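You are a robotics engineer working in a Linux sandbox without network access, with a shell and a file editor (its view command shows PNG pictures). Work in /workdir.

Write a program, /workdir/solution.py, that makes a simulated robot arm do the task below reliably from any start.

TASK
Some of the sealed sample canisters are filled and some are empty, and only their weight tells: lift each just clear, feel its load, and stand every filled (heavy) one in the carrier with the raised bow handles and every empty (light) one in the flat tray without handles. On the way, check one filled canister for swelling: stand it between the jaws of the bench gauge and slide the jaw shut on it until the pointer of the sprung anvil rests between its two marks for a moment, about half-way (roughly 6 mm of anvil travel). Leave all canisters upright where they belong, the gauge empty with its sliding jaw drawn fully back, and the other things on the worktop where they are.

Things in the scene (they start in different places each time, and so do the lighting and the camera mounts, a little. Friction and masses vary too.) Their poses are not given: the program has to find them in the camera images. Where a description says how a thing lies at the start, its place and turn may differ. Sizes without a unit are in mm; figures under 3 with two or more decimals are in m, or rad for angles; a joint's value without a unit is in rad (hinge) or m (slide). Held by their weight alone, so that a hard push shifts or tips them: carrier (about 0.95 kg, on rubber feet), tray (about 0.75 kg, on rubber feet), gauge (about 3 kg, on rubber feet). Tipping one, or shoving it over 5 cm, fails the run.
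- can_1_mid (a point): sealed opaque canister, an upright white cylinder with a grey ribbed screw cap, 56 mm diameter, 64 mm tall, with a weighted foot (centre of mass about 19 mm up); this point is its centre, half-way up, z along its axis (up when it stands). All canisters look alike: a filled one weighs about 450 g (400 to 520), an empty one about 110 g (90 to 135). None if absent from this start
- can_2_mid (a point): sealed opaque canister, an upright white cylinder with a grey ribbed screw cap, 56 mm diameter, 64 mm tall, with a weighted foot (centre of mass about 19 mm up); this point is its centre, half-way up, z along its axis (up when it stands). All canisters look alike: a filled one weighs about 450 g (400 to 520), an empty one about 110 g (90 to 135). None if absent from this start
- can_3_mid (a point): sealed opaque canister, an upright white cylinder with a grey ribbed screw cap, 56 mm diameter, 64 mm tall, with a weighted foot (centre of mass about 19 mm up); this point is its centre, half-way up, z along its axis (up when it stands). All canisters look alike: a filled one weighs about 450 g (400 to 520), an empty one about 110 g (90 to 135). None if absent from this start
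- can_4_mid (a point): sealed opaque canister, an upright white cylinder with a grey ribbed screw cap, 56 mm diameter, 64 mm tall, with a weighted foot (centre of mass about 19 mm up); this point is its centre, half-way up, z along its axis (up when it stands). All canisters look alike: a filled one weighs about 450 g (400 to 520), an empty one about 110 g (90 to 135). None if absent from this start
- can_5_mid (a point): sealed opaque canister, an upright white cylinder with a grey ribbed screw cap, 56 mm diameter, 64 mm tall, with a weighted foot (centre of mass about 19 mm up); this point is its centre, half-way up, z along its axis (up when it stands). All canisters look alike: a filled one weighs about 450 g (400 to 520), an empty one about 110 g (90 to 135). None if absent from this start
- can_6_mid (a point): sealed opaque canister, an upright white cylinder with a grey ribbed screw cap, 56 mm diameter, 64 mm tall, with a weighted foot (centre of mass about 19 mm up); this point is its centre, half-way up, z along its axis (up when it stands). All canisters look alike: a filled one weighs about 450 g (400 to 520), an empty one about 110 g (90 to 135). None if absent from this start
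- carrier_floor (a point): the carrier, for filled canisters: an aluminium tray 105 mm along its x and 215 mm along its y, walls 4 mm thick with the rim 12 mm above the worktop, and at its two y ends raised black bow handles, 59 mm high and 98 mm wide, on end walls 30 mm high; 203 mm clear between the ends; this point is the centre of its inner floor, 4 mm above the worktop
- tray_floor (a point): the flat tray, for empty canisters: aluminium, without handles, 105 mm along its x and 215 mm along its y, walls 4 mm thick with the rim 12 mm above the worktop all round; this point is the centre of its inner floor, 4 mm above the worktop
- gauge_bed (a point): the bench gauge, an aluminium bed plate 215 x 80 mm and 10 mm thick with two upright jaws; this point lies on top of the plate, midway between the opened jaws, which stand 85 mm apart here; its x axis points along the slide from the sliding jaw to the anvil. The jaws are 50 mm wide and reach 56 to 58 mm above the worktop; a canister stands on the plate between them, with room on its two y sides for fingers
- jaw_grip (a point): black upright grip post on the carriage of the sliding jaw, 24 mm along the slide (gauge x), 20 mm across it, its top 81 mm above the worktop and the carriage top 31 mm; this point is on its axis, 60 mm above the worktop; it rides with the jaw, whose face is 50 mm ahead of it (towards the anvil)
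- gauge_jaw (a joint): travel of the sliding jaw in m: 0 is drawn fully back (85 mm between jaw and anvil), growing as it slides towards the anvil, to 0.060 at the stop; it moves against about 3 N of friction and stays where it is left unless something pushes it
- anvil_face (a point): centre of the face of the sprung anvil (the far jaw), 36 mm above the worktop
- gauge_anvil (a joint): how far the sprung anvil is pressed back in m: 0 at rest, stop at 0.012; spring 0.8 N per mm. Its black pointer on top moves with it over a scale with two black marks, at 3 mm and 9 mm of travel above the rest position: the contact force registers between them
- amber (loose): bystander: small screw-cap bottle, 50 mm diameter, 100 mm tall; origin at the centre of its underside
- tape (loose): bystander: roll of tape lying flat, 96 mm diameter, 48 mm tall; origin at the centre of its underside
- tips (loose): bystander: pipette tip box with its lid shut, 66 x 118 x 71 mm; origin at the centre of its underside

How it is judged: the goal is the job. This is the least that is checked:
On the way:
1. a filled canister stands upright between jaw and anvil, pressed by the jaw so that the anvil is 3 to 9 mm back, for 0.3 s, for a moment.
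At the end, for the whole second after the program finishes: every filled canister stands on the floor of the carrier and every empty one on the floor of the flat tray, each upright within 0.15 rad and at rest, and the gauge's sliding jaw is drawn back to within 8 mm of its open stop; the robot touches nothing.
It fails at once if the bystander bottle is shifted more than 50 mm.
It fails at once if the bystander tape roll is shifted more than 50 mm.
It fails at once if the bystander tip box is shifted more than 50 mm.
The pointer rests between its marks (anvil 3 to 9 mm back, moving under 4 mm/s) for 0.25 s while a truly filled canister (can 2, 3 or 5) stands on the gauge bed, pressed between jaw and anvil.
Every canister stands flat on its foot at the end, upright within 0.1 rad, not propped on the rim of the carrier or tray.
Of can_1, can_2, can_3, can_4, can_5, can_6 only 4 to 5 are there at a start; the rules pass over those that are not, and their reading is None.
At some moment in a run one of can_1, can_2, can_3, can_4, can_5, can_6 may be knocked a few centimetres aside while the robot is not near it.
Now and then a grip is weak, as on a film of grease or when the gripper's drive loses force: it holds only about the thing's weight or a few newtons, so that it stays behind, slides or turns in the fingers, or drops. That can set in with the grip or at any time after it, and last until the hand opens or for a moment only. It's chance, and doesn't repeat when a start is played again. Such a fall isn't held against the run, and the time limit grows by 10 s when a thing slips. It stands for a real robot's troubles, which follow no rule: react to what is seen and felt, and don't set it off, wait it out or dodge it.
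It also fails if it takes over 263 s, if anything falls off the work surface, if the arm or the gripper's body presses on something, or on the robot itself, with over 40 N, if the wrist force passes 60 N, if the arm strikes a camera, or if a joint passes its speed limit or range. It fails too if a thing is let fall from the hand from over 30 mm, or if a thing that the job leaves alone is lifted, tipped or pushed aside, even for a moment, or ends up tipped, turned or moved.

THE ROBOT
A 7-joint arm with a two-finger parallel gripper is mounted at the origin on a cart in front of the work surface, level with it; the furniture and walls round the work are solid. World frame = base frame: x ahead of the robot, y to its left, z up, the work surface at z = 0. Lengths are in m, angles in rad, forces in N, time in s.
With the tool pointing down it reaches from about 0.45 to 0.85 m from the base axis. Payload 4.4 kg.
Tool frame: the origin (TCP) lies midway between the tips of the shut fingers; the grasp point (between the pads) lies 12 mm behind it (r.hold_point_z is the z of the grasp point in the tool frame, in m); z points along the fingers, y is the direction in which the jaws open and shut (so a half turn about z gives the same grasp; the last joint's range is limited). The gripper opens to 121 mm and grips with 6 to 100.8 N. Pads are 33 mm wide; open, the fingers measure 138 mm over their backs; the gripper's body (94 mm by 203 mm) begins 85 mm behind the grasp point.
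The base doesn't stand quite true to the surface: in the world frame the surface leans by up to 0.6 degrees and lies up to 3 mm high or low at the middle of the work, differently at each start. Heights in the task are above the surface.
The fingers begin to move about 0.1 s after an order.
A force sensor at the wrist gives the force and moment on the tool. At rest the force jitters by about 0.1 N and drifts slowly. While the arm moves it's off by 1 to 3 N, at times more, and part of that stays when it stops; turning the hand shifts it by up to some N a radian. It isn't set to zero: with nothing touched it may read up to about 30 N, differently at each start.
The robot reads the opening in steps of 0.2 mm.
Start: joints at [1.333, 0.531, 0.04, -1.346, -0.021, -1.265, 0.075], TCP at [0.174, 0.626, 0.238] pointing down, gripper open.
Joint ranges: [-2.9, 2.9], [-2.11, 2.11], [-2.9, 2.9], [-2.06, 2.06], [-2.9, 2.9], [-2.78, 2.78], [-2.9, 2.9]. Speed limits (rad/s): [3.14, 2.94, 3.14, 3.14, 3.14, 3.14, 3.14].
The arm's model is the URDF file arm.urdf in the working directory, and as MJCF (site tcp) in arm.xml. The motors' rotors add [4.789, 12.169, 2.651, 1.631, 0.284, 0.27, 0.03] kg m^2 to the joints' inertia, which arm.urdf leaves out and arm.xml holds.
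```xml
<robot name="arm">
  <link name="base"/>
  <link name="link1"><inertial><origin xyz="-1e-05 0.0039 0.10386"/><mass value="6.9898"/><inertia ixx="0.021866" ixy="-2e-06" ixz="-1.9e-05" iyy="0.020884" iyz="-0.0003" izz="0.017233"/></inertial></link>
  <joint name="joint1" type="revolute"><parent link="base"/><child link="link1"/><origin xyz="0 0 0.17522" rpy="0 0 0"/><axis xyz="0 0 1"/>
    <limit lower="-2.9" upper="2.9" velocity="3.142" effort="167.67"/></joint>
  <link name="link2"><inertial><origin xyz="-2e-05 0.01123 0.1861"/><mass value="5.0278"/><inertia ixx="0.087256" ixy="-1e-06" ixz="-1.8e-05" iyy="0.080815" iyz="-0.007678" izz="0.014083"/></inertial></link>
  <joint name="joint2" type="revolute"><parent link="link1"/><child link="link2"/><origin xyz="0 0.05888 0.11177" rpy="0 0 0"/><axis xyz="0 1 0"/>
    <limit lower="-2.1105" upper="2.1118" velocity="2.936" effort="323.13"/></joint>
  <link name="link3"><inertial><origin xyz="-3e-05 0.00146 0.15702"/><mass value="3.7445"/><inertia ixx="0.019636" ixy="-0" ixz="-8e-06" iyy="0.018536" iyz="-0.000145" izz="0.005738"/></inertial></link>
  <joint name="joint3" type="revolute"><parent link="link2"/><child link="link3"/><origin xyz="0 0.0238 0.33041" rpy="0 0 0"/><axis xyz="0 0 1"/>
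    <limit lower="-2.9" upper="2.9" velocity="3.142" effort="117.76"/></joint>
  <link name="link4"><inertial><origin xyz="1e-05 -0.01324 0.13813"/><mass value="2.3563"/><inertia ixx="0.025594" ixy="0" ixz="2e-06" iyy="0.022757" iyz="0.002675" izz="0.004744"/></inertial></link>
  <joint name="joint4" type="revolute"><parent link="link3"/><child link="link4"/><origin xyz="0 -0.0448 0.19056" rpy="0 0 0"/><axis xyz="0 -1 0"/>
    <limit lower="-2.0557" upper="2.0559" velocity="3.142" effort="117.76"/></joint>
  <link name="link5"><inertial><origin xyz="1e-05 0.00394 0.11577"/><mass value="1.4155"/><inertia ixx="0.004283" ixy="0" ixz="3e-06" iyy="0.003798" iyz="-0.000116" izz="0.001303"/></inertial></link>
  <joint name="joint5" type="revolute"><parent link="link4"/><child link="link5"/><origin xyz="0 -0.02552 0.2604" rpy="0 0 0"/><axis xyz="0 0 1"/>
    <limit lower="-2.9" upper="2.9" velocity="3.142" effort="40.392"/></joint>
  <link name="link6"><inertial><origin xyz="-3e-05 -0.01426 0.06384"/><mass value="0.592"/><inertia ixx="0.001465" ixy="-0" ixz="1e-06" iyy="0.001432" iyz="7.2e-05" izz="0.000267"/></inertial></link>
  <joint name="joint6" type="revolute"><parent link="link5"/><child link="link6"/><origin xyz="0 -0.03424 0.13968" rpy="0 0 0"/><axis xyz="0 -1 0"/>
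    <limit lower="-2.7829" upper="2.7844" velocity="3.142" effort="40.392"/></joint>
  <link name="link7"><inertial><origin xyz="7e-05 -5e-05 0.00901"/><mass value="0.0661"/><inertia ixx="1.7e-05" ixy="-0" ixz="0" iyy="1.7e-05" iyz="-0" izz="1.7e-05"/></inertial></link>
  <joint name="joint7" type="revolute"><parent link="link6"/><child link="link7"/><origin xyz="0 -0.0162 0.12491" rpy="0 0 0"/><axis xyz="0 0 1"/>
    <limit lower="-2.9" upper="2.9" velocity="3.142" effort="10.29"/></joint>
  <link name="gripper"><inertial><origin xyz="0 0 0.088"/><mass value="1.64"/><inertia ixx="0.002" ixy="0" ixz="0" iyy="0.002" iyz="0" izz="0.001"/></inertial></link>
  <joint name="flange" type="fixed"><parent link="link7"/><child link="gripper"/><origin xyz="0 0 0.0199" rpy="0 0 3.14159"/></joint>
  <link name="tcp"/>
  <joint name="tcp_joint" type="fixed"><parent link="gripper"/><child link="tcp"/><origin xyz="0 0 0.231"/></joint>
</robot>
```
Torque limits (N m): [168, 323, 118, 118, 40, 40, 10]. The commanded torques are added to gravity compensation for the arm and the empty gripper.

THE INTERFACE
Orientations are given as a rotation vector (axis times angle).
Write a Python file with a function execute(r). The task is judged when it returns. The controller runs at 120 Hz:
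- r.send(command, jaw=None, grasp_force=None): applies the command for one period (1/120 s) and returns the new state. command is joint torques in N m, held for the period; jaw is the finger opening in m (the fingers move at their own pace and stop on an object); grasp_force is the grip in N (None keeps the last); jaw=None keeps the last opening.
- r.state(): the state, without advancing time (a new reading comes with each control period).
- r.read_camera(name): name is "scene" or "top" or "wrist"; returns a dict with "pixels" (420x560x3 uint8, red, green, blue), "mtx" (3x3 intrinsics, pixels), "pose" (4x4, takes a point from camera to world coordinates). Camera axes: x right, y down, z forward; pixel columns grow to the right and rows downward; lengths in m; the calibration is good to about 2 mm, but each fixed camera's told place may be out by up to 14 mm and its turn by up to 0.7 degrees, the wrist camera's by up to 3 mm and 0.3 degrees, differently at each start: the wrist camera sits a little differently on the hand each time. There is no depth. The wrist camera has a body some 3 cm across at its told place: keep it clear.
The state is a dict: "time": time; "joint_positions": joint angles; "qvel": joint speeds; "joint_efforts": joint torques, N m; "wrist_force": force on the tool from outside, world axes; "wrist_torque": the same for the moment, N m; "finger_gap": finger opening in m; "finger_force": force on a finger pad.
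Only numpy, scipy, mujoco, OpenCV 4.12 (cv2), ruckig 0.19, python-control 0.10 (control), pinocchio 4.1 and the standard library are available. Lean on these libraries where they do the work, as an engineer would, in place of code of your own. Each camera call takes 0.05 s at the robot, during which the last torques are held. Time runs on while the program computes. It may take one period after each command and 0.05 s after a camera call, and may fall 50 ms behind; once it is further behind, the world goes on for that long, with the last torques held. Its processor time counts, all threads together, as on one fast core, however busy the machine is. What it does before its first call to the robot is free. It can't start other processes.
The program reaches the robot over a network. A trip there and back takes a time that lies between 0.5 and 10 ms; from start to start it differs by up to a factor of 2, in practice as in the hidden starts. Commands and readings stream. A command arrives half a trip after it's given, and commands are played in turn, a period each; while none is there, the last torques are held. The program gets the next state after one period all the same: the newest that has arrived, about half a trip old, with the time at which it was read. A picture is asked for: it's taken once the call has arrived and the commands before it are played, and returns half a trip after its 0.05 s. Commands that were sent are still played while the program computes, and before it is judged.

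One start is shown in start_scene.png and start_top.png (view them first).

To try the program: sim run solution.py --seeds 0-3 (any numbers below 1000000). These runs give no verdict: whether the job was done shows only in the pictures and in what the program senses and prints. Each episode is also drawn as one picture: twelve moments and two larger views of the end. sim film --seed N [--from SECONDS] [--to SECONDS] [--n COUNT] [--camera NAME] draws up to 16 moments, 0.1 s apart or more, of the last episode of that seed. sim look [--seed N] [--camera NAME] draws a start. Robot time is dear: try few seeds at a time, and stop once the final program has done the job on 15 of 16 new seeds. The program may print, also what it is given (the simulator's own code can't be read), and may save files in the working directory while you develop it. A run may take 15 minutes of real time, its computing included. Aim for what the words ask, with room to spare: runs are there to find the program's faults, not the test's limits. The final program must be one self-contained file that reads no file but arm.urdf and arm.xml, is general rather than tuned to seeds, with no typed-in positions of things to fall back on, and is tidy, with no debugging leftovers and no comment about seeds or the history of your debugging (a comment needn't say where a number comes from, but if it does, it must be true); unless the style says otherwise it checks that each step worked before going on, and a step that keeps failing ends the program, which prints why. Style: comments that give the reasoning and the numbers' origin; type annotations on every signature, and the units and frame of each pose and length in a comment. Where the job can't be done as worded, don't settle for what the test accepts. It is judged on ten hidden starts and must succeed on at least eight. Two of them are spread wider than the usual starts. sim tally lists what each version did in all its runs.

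View /workdir/start_scene.png

View /workdir/start_top.png

```bash
cd /workdir; ls -la; cat arm.xml; sim --help; sim run --help; sim look --help; sim film --help; nproc; python -V
```

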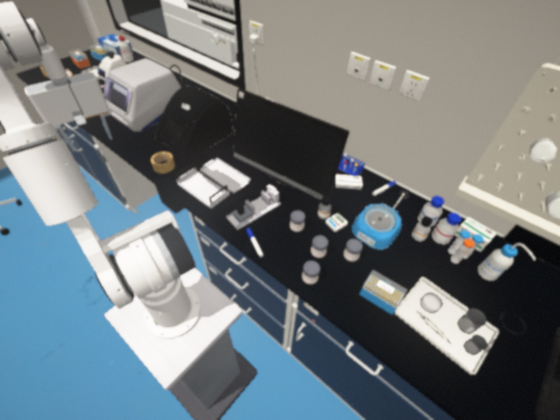

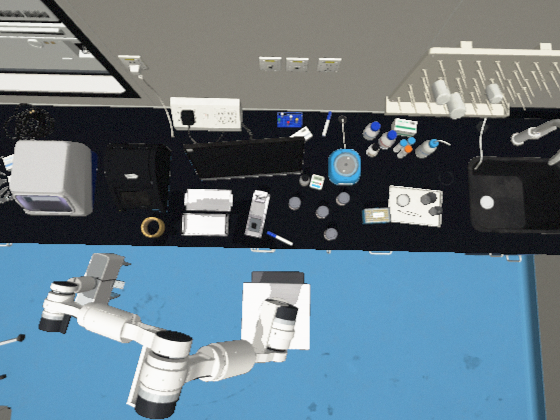

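```text
total 728
drwxr-xr-x  3 agent agent   4096 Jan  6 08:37 .
drwxr-xr-x 23 root  root    4096 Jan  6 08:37 ..
-rw-r--r--  1 agent agent   3484 Jan  1  1970 arm.urdf
-rw-r--r--  1 agent agent   2417 Jan  1  1970 arm.xml
drwxr-xr-x  2 agent agent   4096 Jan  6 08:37 pics
-rw-r--r--  1 agent agent 342046 Jan  1  1970 start_scene.png
-rw-r--r--  1 agent agent 380627 Jan  1  1970 start_top.png
<mujoco model="arm">
  <compiler angle="radian" eulerseq="XYZ"/>
  <worldbody>
    <body name="link1" pos="0 0 0.17522" euler="0 0 0">
      <joint name="joint1" axis="0 0 1" range="-2.9 2.9" armature="4.79"/>
      <inertial pos="-1e-05 0.0039 0.10386" mass="6.9898" fullinertia="0.021866 0.020884 0.017233 -2e-06 -1.9e-05 -0.0003"/>
      <body name="link2" pos="0 0.05888 0.11177" euler="0 0 0">
        <joint name="joint2" axis="0 1 0" range="-2.1105 2.1118" armature="12.2"/>
        <inertial pos="-2e-05 0.01123 0.1861" mass="5.0278" fullinertia="0.087256 0.080815 0.014083 -1e-06 -1.8e-05 -0.007678"/>
        <body name="link3" pos="0 0.0238 0.33041" euler="0 0 0">
          <joint name="joint3" axis="0 0 1" range="-2.9 2.9" armature="2.65"/>
          <inertial pos="-3e-05 0.00146 0.15702" mass="3.7445" fullinertia="0.019636 0.018536 0.005738 -0 -8e-06 -0.000145"/>
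          <body name="link4" pos="0 -0.0448 0.19056" euler="0 0 0">
            <joint name="joint4" axis="0 -1 0" range="-2.0557 2.0559" armature="1.63"/>
            <inertial pos="1e-05 -0.01324 0.13813" mass="2.3563" fullinertia="0.025594 0.022757 0.004744 0 2e-06 0.002675"/>
            <body name="link5" pos="0 -0.02552 0.2604" euler="0 0 0">
              <joint name="joint5" axis="0 0 1" range="-2.9 2.9" armature="0.284"/>
              <inertial pos="1e-05 0.00394 0.11577" mass="1.4155" fullinertia="0.004283 0.003798 0.001303 0 3e-06 -0.000116"/>
              <body name="link6" pos="0 -0.03424 0.13968" euler="0 0 0">
                <joint name="joint6" axis="0 -1 0" range="-2.7829 2.7844" armature="0.27"/>
                <inertial pos="-3e-05 -0.01426 0.06384" mass="0.592" fullinertia="0.001465 0.001432 0.000267 -0 1e-06 7.2e-05"/>
                <body name="link7" pos="0 -0.0162 0.12491" euler="0 0 0">
                  <joint name="joint7" axis="0 0 1" range="-2.9 2.9" armature="0.0303"/>
                  <inertial pos="7e-05 -5e-05 0.00901" mass="0.0661" fullinertia="1.7e-05 1.7e-05 1.7e-05 -0 0 -0"/>
                  <body name="gripper" pos="0 0 0.0199" euler="0 0 3.14159">
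                    <inertial pos="0 0 0.088" mass="1.64" diaginertia="0.002 0.002 0.001"/>
                    <site name="tcp" pos="0 0 0.231"/>
                  </body>
                </body>
              </body>
            </body>
          </body>
        </body>
      </body>
    </body>
  </worldbody>
</mujoco>usage: sim [-h] {run,look,film,tally} ...

positional arguments:
  {run,look,film,tally}

options:
  -h, --help            show this help message and exit
usage: sim run [-h] [--seeds SEEDS] [--film] program

positional arguments:
  program

options:
  -h, --help     show this help message and exit
  --seeds SEEDS
  --film
usage: sim look [-h] [--seed SEED] [--camera CAMERA]

options:
  -h, --help       show this help message and exit
  --seed SEED
  --camera CAMERA
usage: sim film [-h] [--seed SEED] [--from START] [--to STOP] [--n N]
                [--camera CAMERA]

options:
  -h, --help       show this help message and exit
  --seed SEED
  --from START
  --to STOP
  --n N
  --camera CAMERA
4
Python 3.13.15
```

```bash
cd /workdir; for s in 0 1 2 3 4 5 6 7; do sim look --seed $s --camera top; done; sim look --seed 0 --camera wrist; sim look --seed 0; ls pics; sim tally
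```

```text
picture: /workdir/pics/look_1.png
picture: /workdir/pics/look_2.png
picture: /workdir/pics/look_3.png
picture: /workdir/pics/look_4.png
picture: /workdir/pics/look_5.png
picture: /workdir/pics/look_6.png
picture: /workdir/pics/look_7.png
picture: /workdir/pics/look_8.png
picture: /workdir/pics/look_9.png
picture: /workdir/pics/look_10.png
look_1.png
look_10.png
look_2.png
look_3.png
look_4.png
look_5.png
look_6.png
look_7.png
look_8.png
look_9.png
no runs yet
```

```bash
cd /workdir; mkdir -p dev; cat > dev/m.py <<'E'
import cv2,numpy as np
ims=[cv2.imread(f'pics/look_{i}.png') for i in range(1,9)]
print(ims[0].shape)
c=[cv2.resize(i[110:280,110:450],None,fx=2.6,fy=2.6,interpolation=cv2.INTER_CUBIC) for i in ims]
cv2.imwrite('dev/m.png',np.vstack([np.hstack(c[k:k+2]) for k in range(0,8,2)]))
E
python dev/m.py
```

View /workdir/dev/m.png

View /workdir/pics/look_9.png

View /workdir/pics/look_10.png

```text
(420, 560, 3)
```

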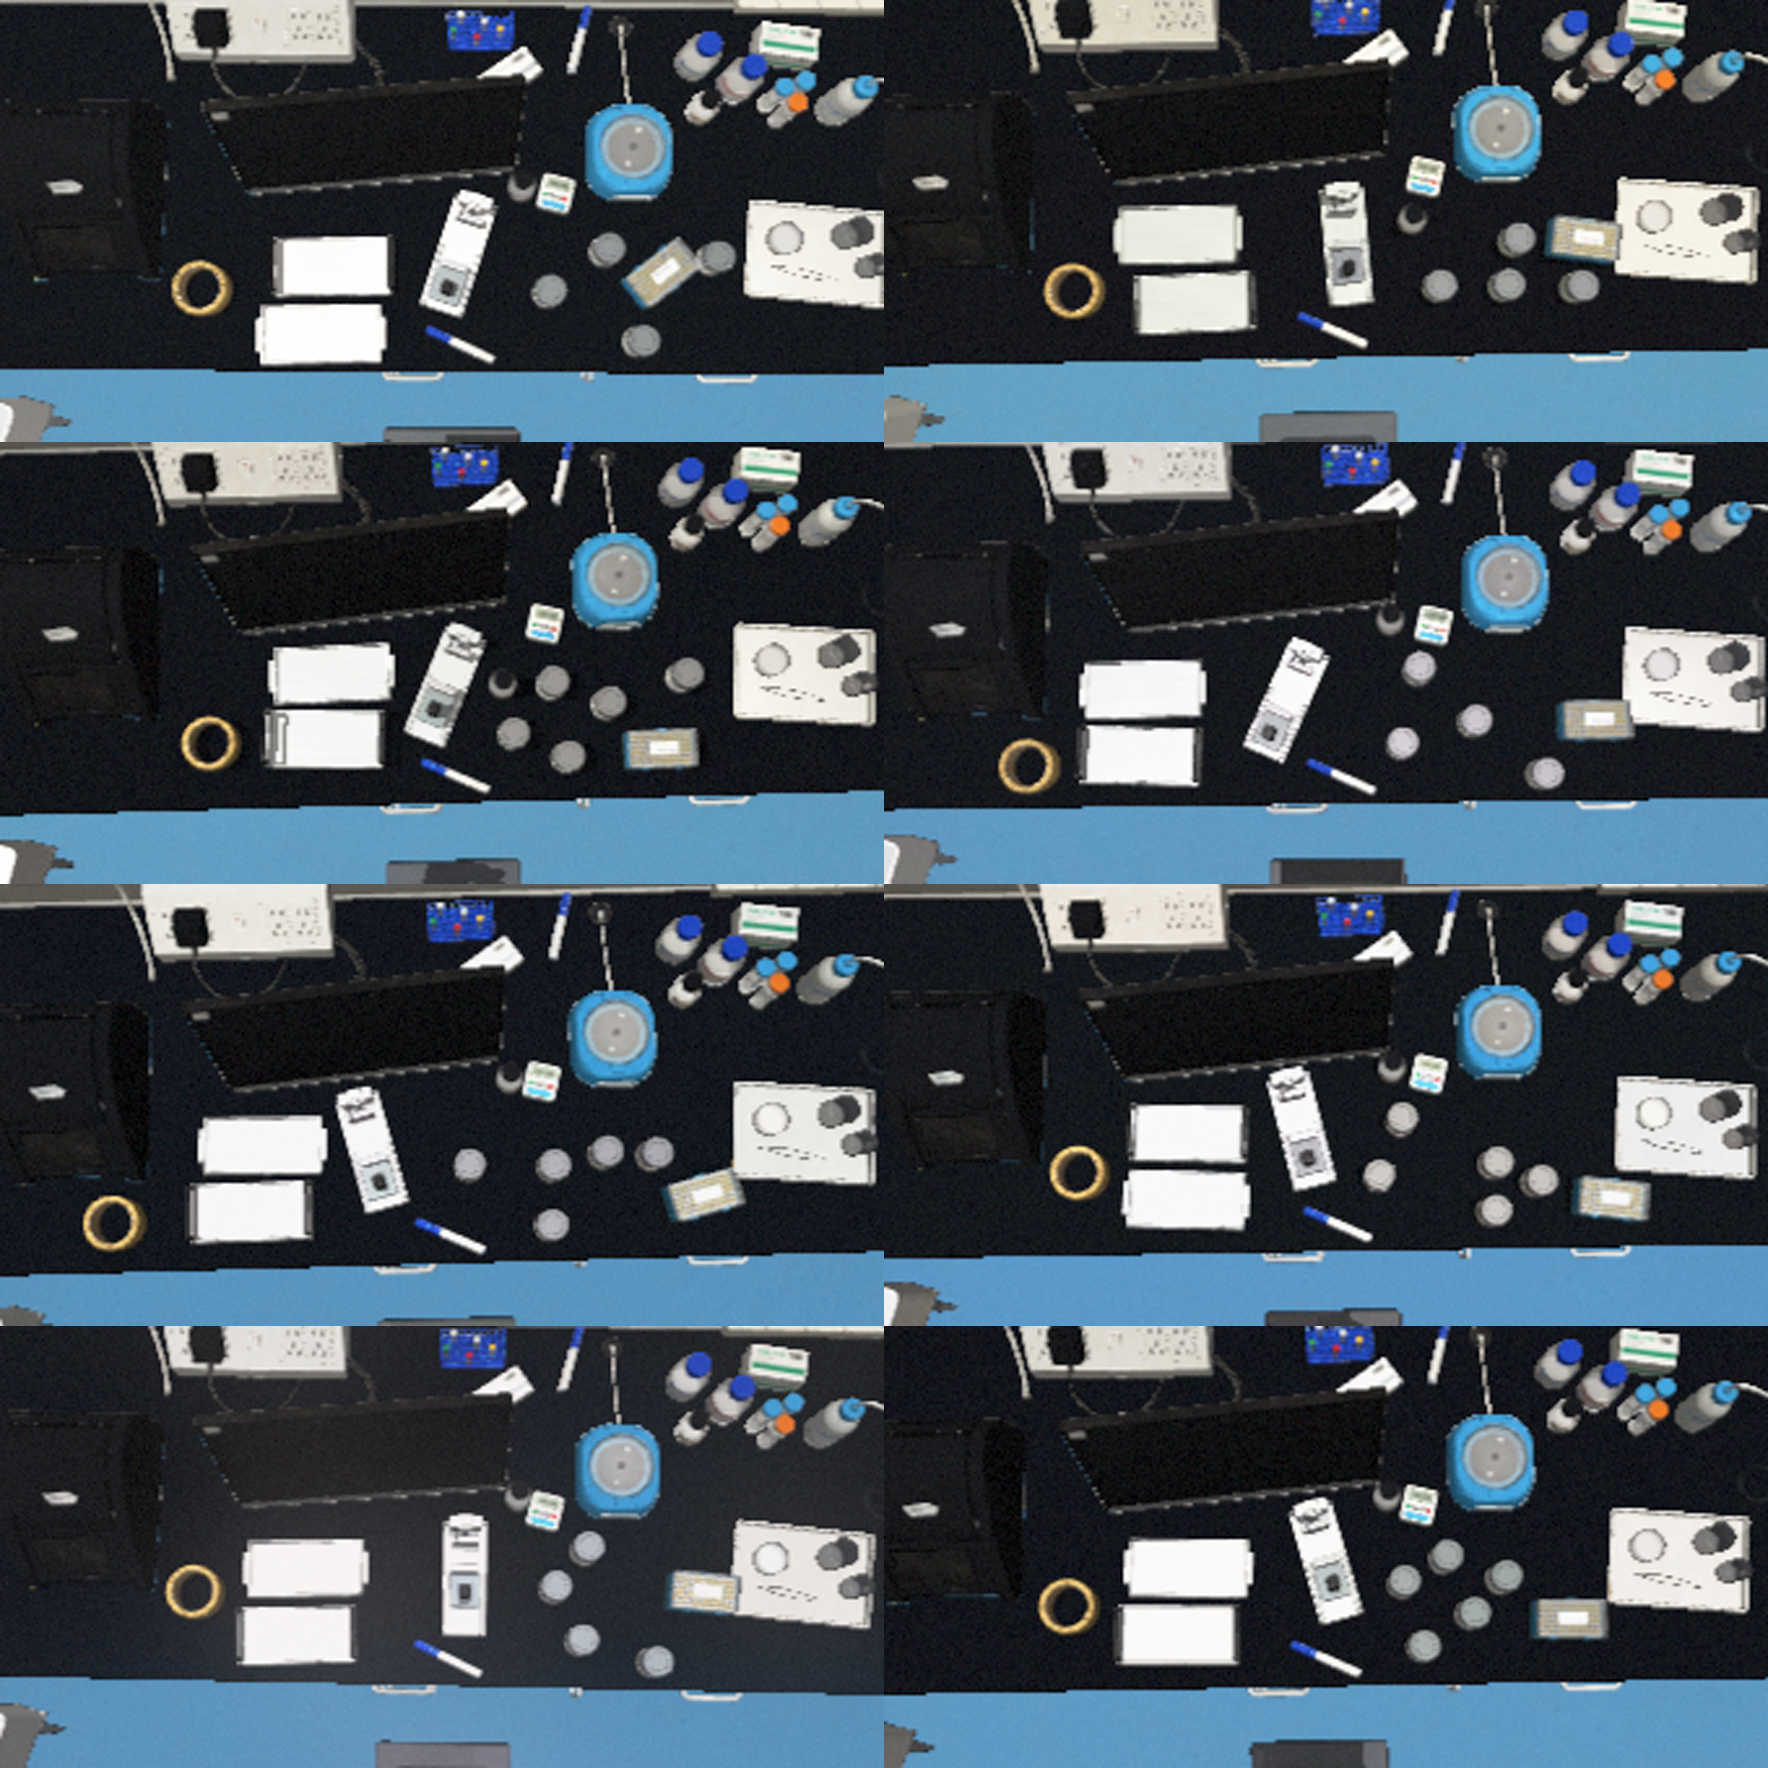

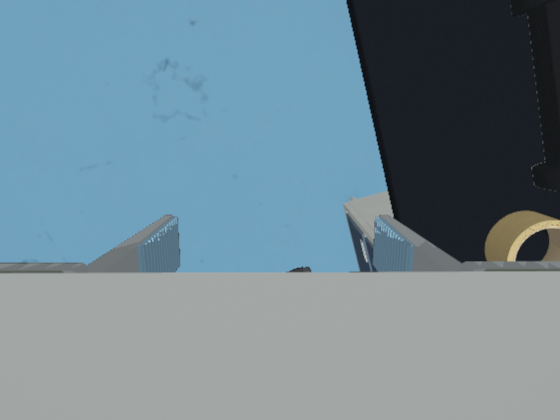

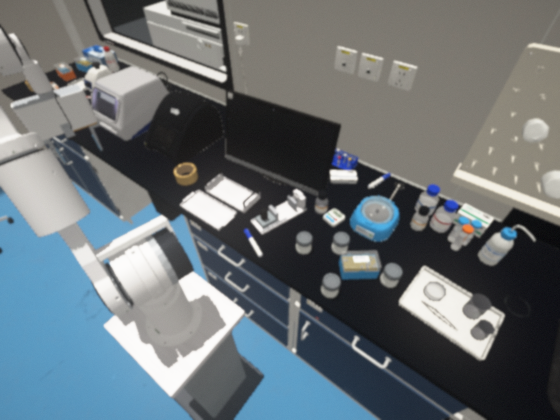

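```bash
cd /workdir; cat > dev/p0.py <<'E'
import numpy as np, pickle, os
def execute(r):
    np.set_printoptions(precision=4,suppress=True)
    print(os.getcwd(), [a for a in dir(r) if not a.startswith('_')], r.hold_point_z)
    s=r.state(); print(s)
    d={}
    for n in ['top','scene','wrist']:
        c=r.read_camera(n); d[n]=c; print(n,c.keys(),c['mtx'],c['pose'])
    for i in range(30):
        s=r.send(np.zeros(7))
        if i%5==0: print(s['time'],s['joint_positions'],s['qvel'],s['joint_efforts'],s['wrist_force'],s['wrist_torque'])
    d['s']=s
    pickle.dump(d,open('dev/p0.pkl','wb'))
E
sim run dev/p0.py --seeds 0; ls dev
cat > dev/k.py <<'E'
import mujoco,numpy as np,pickle
np.set_printoptions(precision=4,suppress=True)
d0=pickle.load(open('dev/p0.pkl','rb'))
m=mujoco.MjModel.from_xml_path('arm.xml');d=mujoco.MjData(m)
d.qpos[:]=d0['s']['joint_positions'];mujoco.mj_forward(m,d)
T=np.eye(4);T[:3,:3]=d.site_xmat[0].reshape(3,3);T[:3,3]=d.site_xpos[0]
print(T);print(np.linalg.inv(T)@d0['wrist']['pose']);print(d.xpos)
E
python dev/k.py
```

```text
seed 0: ran (1.71 s)
  peaks (forces smoothed over 0.04 s; joint_speed as a share of its limit): {'wrist_N': 0.03, 'joint_speed': 0.0}
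  printed:
    /workdir ['MotionError', 'hold_point_z', 'read_camera', 'send', 'state'] -0.0115
    {'time': 0.0, 'joint_positions': array([ 1.3333,  0.5319,  0.0404, -1.3465, -0.0213, -1.265 ,  0.0754]), 'qvel': array([-0.0008, -0.0004, -0.0007, -0.    ,  0.0004,  0.0013,  0.0001]), 'joint_efforts': array([ -0.0915, -46.552 ,  -2.1708,  16.6701,  -1.0414,  -0.0409,
             0.0516]), 'wrist_force': array([  3.2803,   6.2767, -10.5116]), 'wrist_torque': array([ 0.1574, -0.2012, -0.0743]), 'finger_force': 0.0, 'finger_gap': 0.121068}
    top dict_keys(['pixels', 'mtx', 'pose']) [[341.7497   0.     281.9183]
     [  0.     341.7497 207.6604]
     [  0.       0.       1.    ]] [[-0.003  -0.9917  0.1288  0.3231]
     [-1.      0.0036  0.004   0.0058]
     [-0.0044 -0.1288 -0.9917  1.6386]
     [ 0.      0.      0.      1.    ]]
    scene dict_keys(['pixels', 'mtx', 'pose']) [[316.5506   0.     275.7043]
     [  0.     316.5506 210.8715]
     [  0.       0.       1.    ]] [[ 0.6052 -0.6069  0.5152 -0.1201]
     [-0.7954 -0.4332  0.4239 -0.5248]
     [-0.0341 -0.6663 -0.7449  0.9597]
     [ 0.      0.      0.      1.    ]]
    wrist dict_keys(['pixels', 'mtx', 'pose']) [[351.1284   0.     279.8318]
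     [  0.     351.1284 201.0302]
     [  0.       0.       1.    ]] [[ 0.963  -0.2638 -0.0553  0.1944]
     [-0.2695 -0.9426 -0.197   0.6895]
     [-0.0001  0.2046 -0.9789  0.4489]
     [ 0.      0.      0.      1.    ]]
    0.1667 [ 1.3333  0.5319  0.0404 -1.3465 -0.0213 -1.265   0.0754] [ 0.0003 -0.0004  0.0004 -0.0001  0.0002 -0.      0.0004] [ -0.0321 -46.5357  -2.187   16.5436  -1.0474  -0.0837   0.0009] [  3.3328   6.3074 -10.5095] [ 0.1542 -0.1917 -0.0835]
    0.2083 [ 1.3333  0.5319  0.0404 -1.3465 -0.0213 -1.265   0.0754] [ 0.0001  0.0004  0.0004  0.0002  0.0001 -0.0002 -0.0004] [ -0.0385 -46.4792  -2.1283  16.5784  -1.0444  -0.0716  -0.051 ] [  3.2695   6.3022 -10.5062] [ 0.1614 -0.1987 -0.0688]
    0.25 [ 1.3333  0.5319  0.0404 -1.3465 -0.0213 -1.265   0.0754] [ 0.0012  0.0001  0.0002 -0.0003 -0.0006 -0.0001  0.0001] [ -0.048  -46.5535  -2.1888  16.5848  -1.0302  -0.0401  -0.0145] [  3.2307   6.2111 -10.5241] [ 0.167  -0.1817 -0.0598]
    0.2917 [ 1.3333  0.5319  0.0404 -1.3465 -0.0213 -1.265   0.0754] [-0.0002  0.0003  0.0002 -0.0007 -0.0008 -0.      0.0003] [ -0.1368 -46.4292  -2.29    16.5455  -1.0685  -0.0084   0.0302] [  3.337    6.1784 -10.5667] [ 0.162  -0.1878 -0.0865]
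    0.3333 [ 1.3333  0.5319  0.0404 -1.3465 -0.0213 -1.265   0.0754] [-0.0007 -0.0005 -0.0004 -0.0003 -0.0002  0.0001  0.0003] [  0.0344 -46.4374  -2.2188  16.4663  -1.0595  -0.0769  -0.0091] [  3.2574   6.3625 -10.6013] [ 0.164  -0.199  -0.0607]
    0.375 [ 1.3333  0.5319  0.0404 -1.3465 -0.0213 -1.265   0.0754] [-0.0004  0.0003 -0.0002  0.0007 -0.0003  0.0002 -0.0004] [ -0.0523 -46.4976  -2.1821  16.4992  -1.0201  -0.0783   0.035 ] [  3.2482   6.2888 -10.4504] [ 0.1673 -0.1853 -0.0857]
seed 0 drawn, picture: /workdir/pics/film_1_0.png
1 run
m.png
m.py
p0.pkl
p0.py
[[ 0.2683  0.9633 -0.0005  0.1743]
 [ 0.9633 -0.2683 -0.0013  0.6258]
 [-0.0014 -0.0001 -1.      0.2378]
 [ 0.      0.      0.      1.    ]]
[[-0.0012 -0.9791 -0.2032  0.0664]
 [ 1.     -0.0012 -0.0003  0.0022]
 [ 0.0001 -0.2032  0.9791 -0.2112]
 [ 0.      0.      0.      1.    ]]
[[ 0.      0.      0.    ]
 [ 0.      0.      0.1752]
 [-0.0572  0.0139  0.287 ]
 [-0.0409  0.1823  0.5718]
 [ 0.0257  0.2672  0.7351]
 [ 0.0991  0.5055  0.6558]
 [ 0.1586  0.6295  0.6136]
 [ 0.1744  0.6261  0.4887]
 [ 0.1744  0.6261  0.4688]]
```

```bash
cd /workdir; cat > dev/o.py <<'E'
import cv2,numpy as np,pickle
d=pickle.load(open('dev/p0.pkl','rb'))
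def proj(c,P):
    T=np.linalg.inv(c['pose']);p=P@T[:3,:3].T+T[:3,3];p=p@c['mtx'].T;return p[...,:2]/p[...,2:]
out=[]
for n in ['top','scene']:
    c=d[n];res=0.001
    xs=np.arange(1.15,0.3,-res);ys=np.arange(0.85,-0.85,-res)
    X,Y=np.meshgrid(xs,ys,indexing='ij');uv=proj(c,np.dstack([X,Y,0*X])).astype('f4')
    im=cv2.remap(c['pixels'][...,::-1],uv[...,0],uv[...,1],cv2.INTER_CUBIC)
    im=(255*(im/255)**0.6).astype('u1')
    for x in np.arange(0.4,1.15,0.1):
        r=int((1.15-x)/res);cv2.line(im,(0,r),(1700,r),(0,160,0),1);cv2.putText(im,'%.1f'%x,(0,r),0,0.5,(0,255,255))
    for y in np.arange(-0.8,0.85,0.1):
        r=int((0.85-y)/res);cv2.line(im,(r,0),(r,850),(0,160,0),1);cv2.putText(im,'%.1f'%y,(r,15),0,0.5,(0,255,255))
    out.append(im)
cv2.imwrite('dev/o.png',np.vstack(out))
E
python dev/o.py
```

View /workdir/dev/o.png

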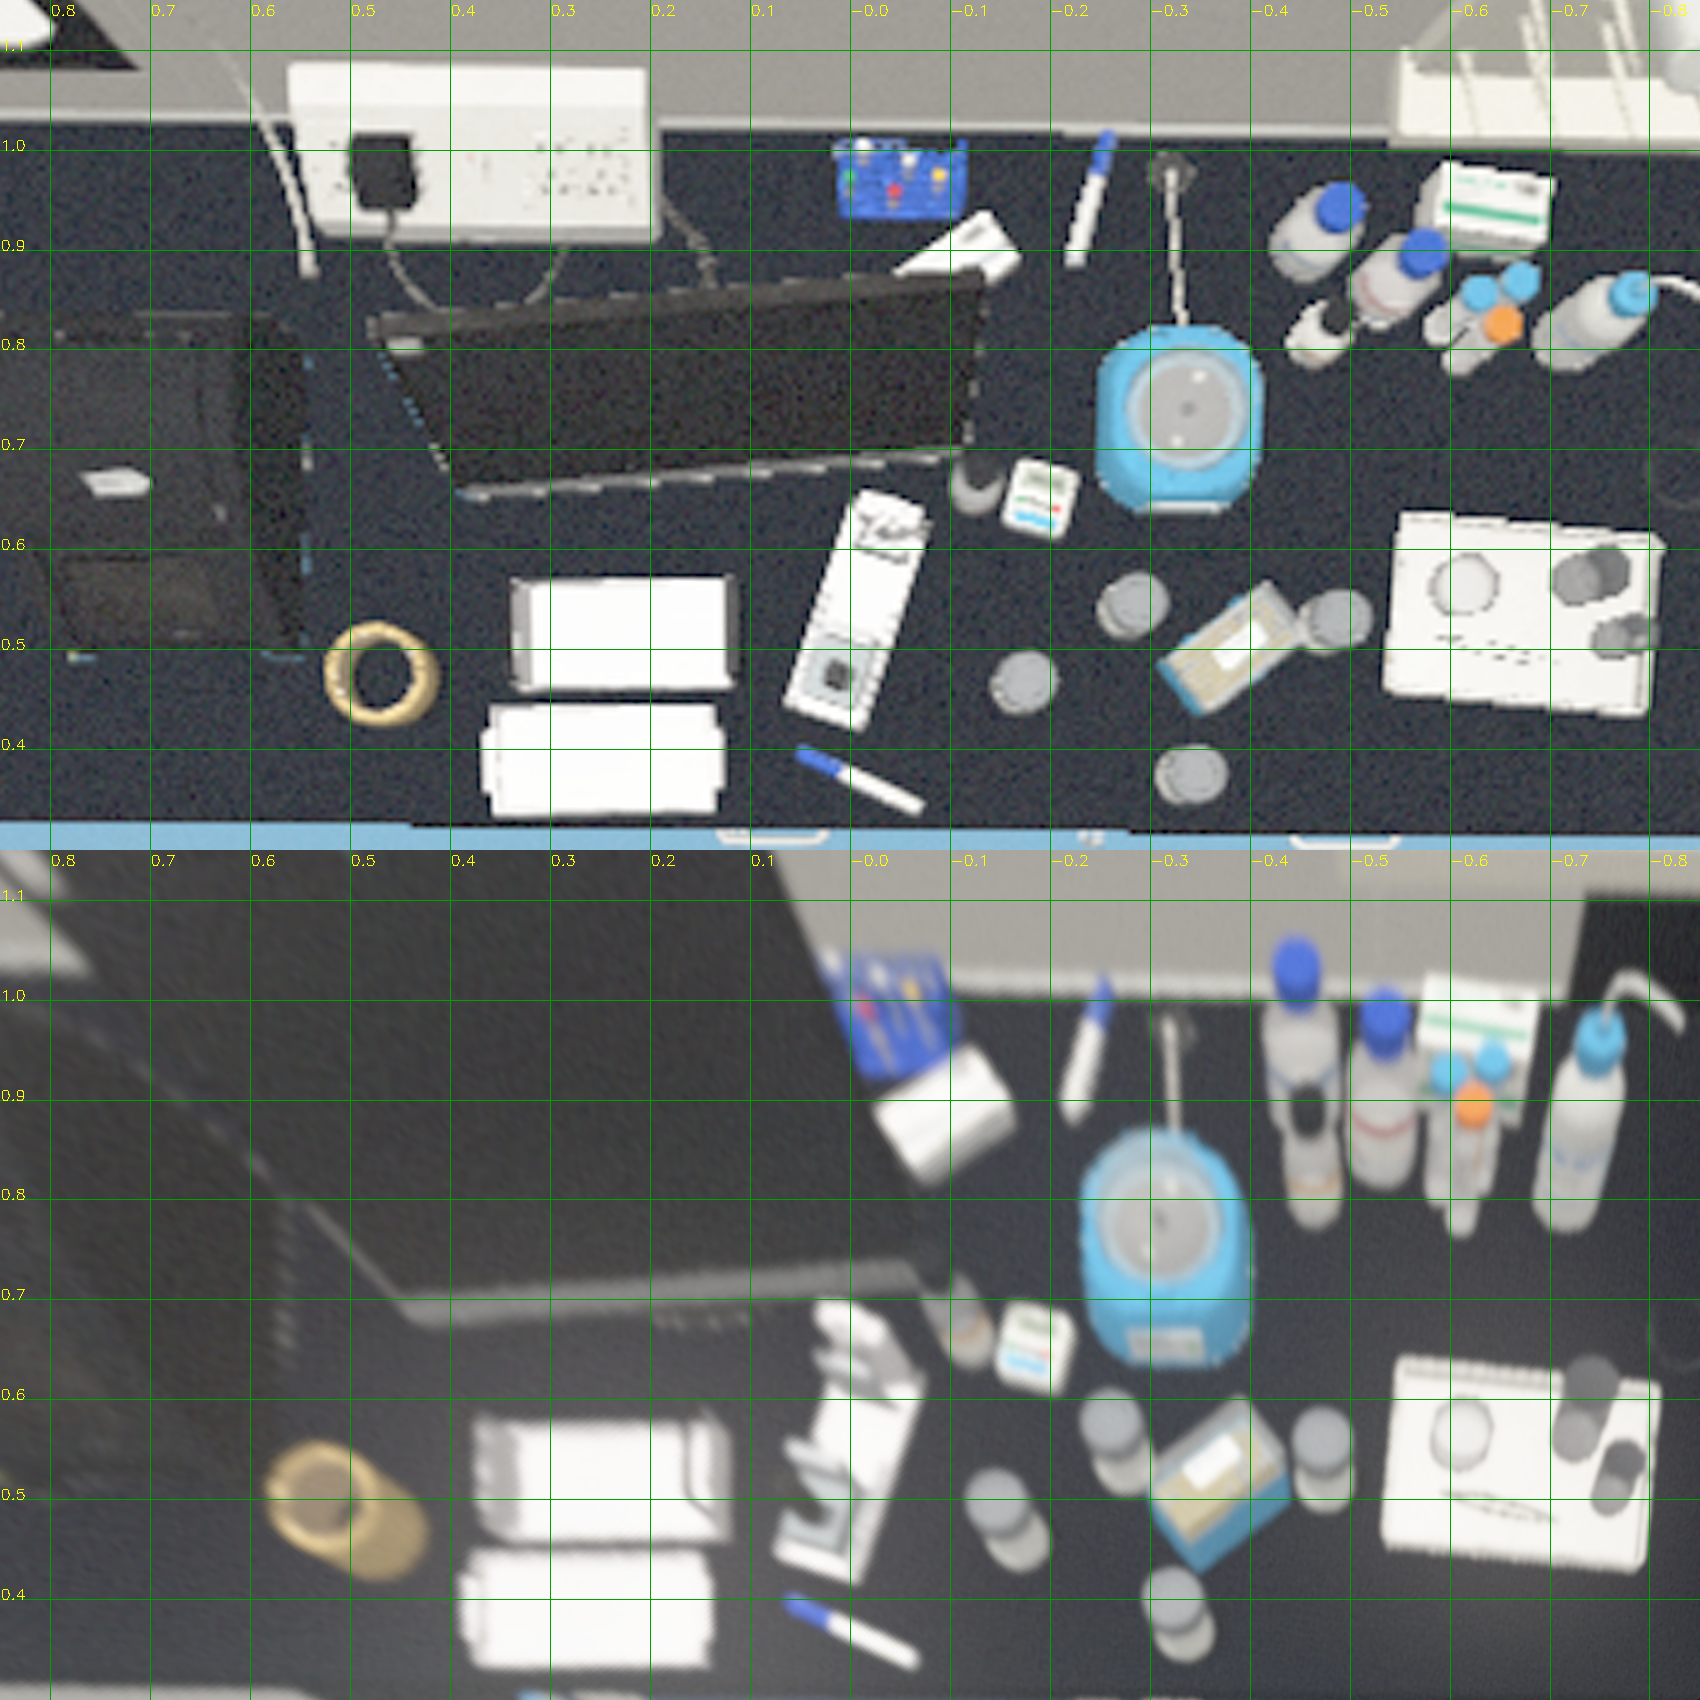

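```bash
cd /workdir; cat > dev/k2.py <<'E'
import mujoco,numpy as np,pickle
from scipy.spatial.transform import Rotation as Rot
from scipy.optimize import least_squares
np.set_printoptions(precision=3,suppress=True,linewidth=150)
m=mujoco.MjModel.from_xml_path('arm.xml');d=mujoco.MjData(m)
def fk(q):
    d.qpos[:]=q;mujoco.mj_kinematics(m,d);return d.site_xpos[0].copy(),d.site_xmat[0].reshape(3,3).copy()
def down(y): return np.array([[np.cos(y),np.sin(y),0],[np.sin(y),-np.cos(y),0],[0,0,-1]])
for q3 in [-1.6,-1.2,-.9,-.6,-.3,0,.3,.6,.9,1.2,1.6]:
  for z in [0.03,0.15]:
    def f(x):
        q=np.array([x[0],x[1],q3,-2.0,x[2],x[3],x[4]]);p,R=fk(q)
        return np.r_[p-[x[5],0,z],Rot.from_matrix(R@down(0).T).as_rotvec()]
    s=least_squares(f,[-q3*.7,0.4,0,-.8,0,.47]);print(q3,z,s.x,round(s.cost,8),d.xpos[4])
D=pickle.load(open('dev/p0.pkl','rb'))
def ray(c,uv): return c['pose'][:3,3],c['pose'][:3,:3]@np.linalg.solve(c['mtx'],[*uv,1])
def tri(xy,uv):
    o=D['top']['pose'][:3,3];a=np.array([*xy,0])-o;o2,b=ray(D['scene'],uv)
    t=np.linalg.lstsq(np.c_[a,-b],o2-o,rcond=None)[0];print(o+a*t[0],o2+b*t[1])
tri((.87,-.13),(337,124));tri((.82,.48),(228,92));tri((.655,.39),(224,155));tri((.695,-.11),(321,194))
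E
python dev/k2.py
```

```text
-1.6 0.03 [ 0.714  1.462  1.46  -1.552 -1.287  0.394] 0.0 [0.333 0.399 0.388]
-1.6 0.15 [ 0.851  1.079  1.107 -1.397 -1.115  0.345] 0.0 [0.226 0.385 0.573]
-1.2 0.03 [ 0.748  1.05   1.192 -1.055 -1.051  0.398] 0.0 [0.271 0.342 0.582]
-1.2 0.15 [ 0.909  0.662  0.742 -1.011 -0.657  0.358] 0.0 [0.124 0.268 0.724]
-0.9 0.03 [ 0.659  0.815  0.918 -0.8   -0.792  0.411] 0.0 [0.247 0.261 0.67 ]
-0.9 0.15 [ 0.785  0.469  0.472 -0.893 -0.368  0.377] 0.0 [0.106 0.183 0.768]
-0.6 0.03 [ 0.5    0.663  0.603 -0.66  -0.493  0.435] 0.0 [0.242 0.184 0.713]
-0.6 0.15 [ 0.576  0.363  0.269 -0.856 -0.171  0.4  ] 0.0 [0.11  0.126 0.783]
-0.3 0.03 [ 0.299  0.577  0.288 -0.605 -0.194  0.464] 0.0 [0.249 0.118 0.731]
-0.3 0.15 [ 0.334  0.308  0.119 -0.85  -0.032  0.424] 0.0 [0.124 0.085 0.787]
0 0.03 [ 0.077  0.536 -0.    -0.605  0.077  0.495] 0.0 [0.263 0.058 0.735]
0 0.15 [ 0.085  0.283  0.    -0.859  0.085  0.45 ] 0.0 [0.142 0.05  0.787]
0.3 0.03 [-0.149  0.532 -0.252 -0.645  0.315  0.526] 0.0 [ 0.278 -0.001  0.729]
0.3 0.15 [-0.16   0.28  -0.107 -0.876  0.197  0.476] 0.0 [0.161 0.014 0.784]
0.6 0.03 [-0.367  0.562 -0.474 -0.72   0.526  0.553] 0.0 [ 0.295 -0.065  0.714]
0.6 0.15 [-0.394  0.299 -0.213 -0.904  0.318  0.5  ] 0.0 [ 0.181 -0.026  0.777]
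0.9 0.03 [-0.568  0.634 -0.676 -0.836  0.718  0.575] 0.0 [ 0.314 -0.135  0.686]
0.9 0.15 [-0.61   0.344 -0.331 -0.949  0.458  0.523] 0.0 [ 0.203 -0.075  0.766]
1.2 0.03 [-0.739  0.766 -0.864 -1.014  0.892  0.593] 0.0 [ 0.334 -0.214  0.634]
1.2 0.15 [-0.8    0.433 -0.475 -1.029  0.625  0.542] 0.0 [ 0.227 -0.138  0.742]
1.6 0.03 [-0.881  1.067 -1.096 -1.392  1.083  0.606] 0.0 [ 0.369 -0.315  0.499]
1.6 0.15 [-0.971  0.677 -0.719 -1.258  0.9    0.561] 0.0 [ 0.273 -0.251  0.665]
[ 0.757 -0.102  0.338] [ 0.755 -0.099  0.337]
[0.72  0.385 0.329] [0.72  0.385 0.329]
[0.642 0.375 0.065] [0.633 0.382 0.065]
[ 0.682 -0.106  0.059] [ 0.68  -0.104  0.058]
```

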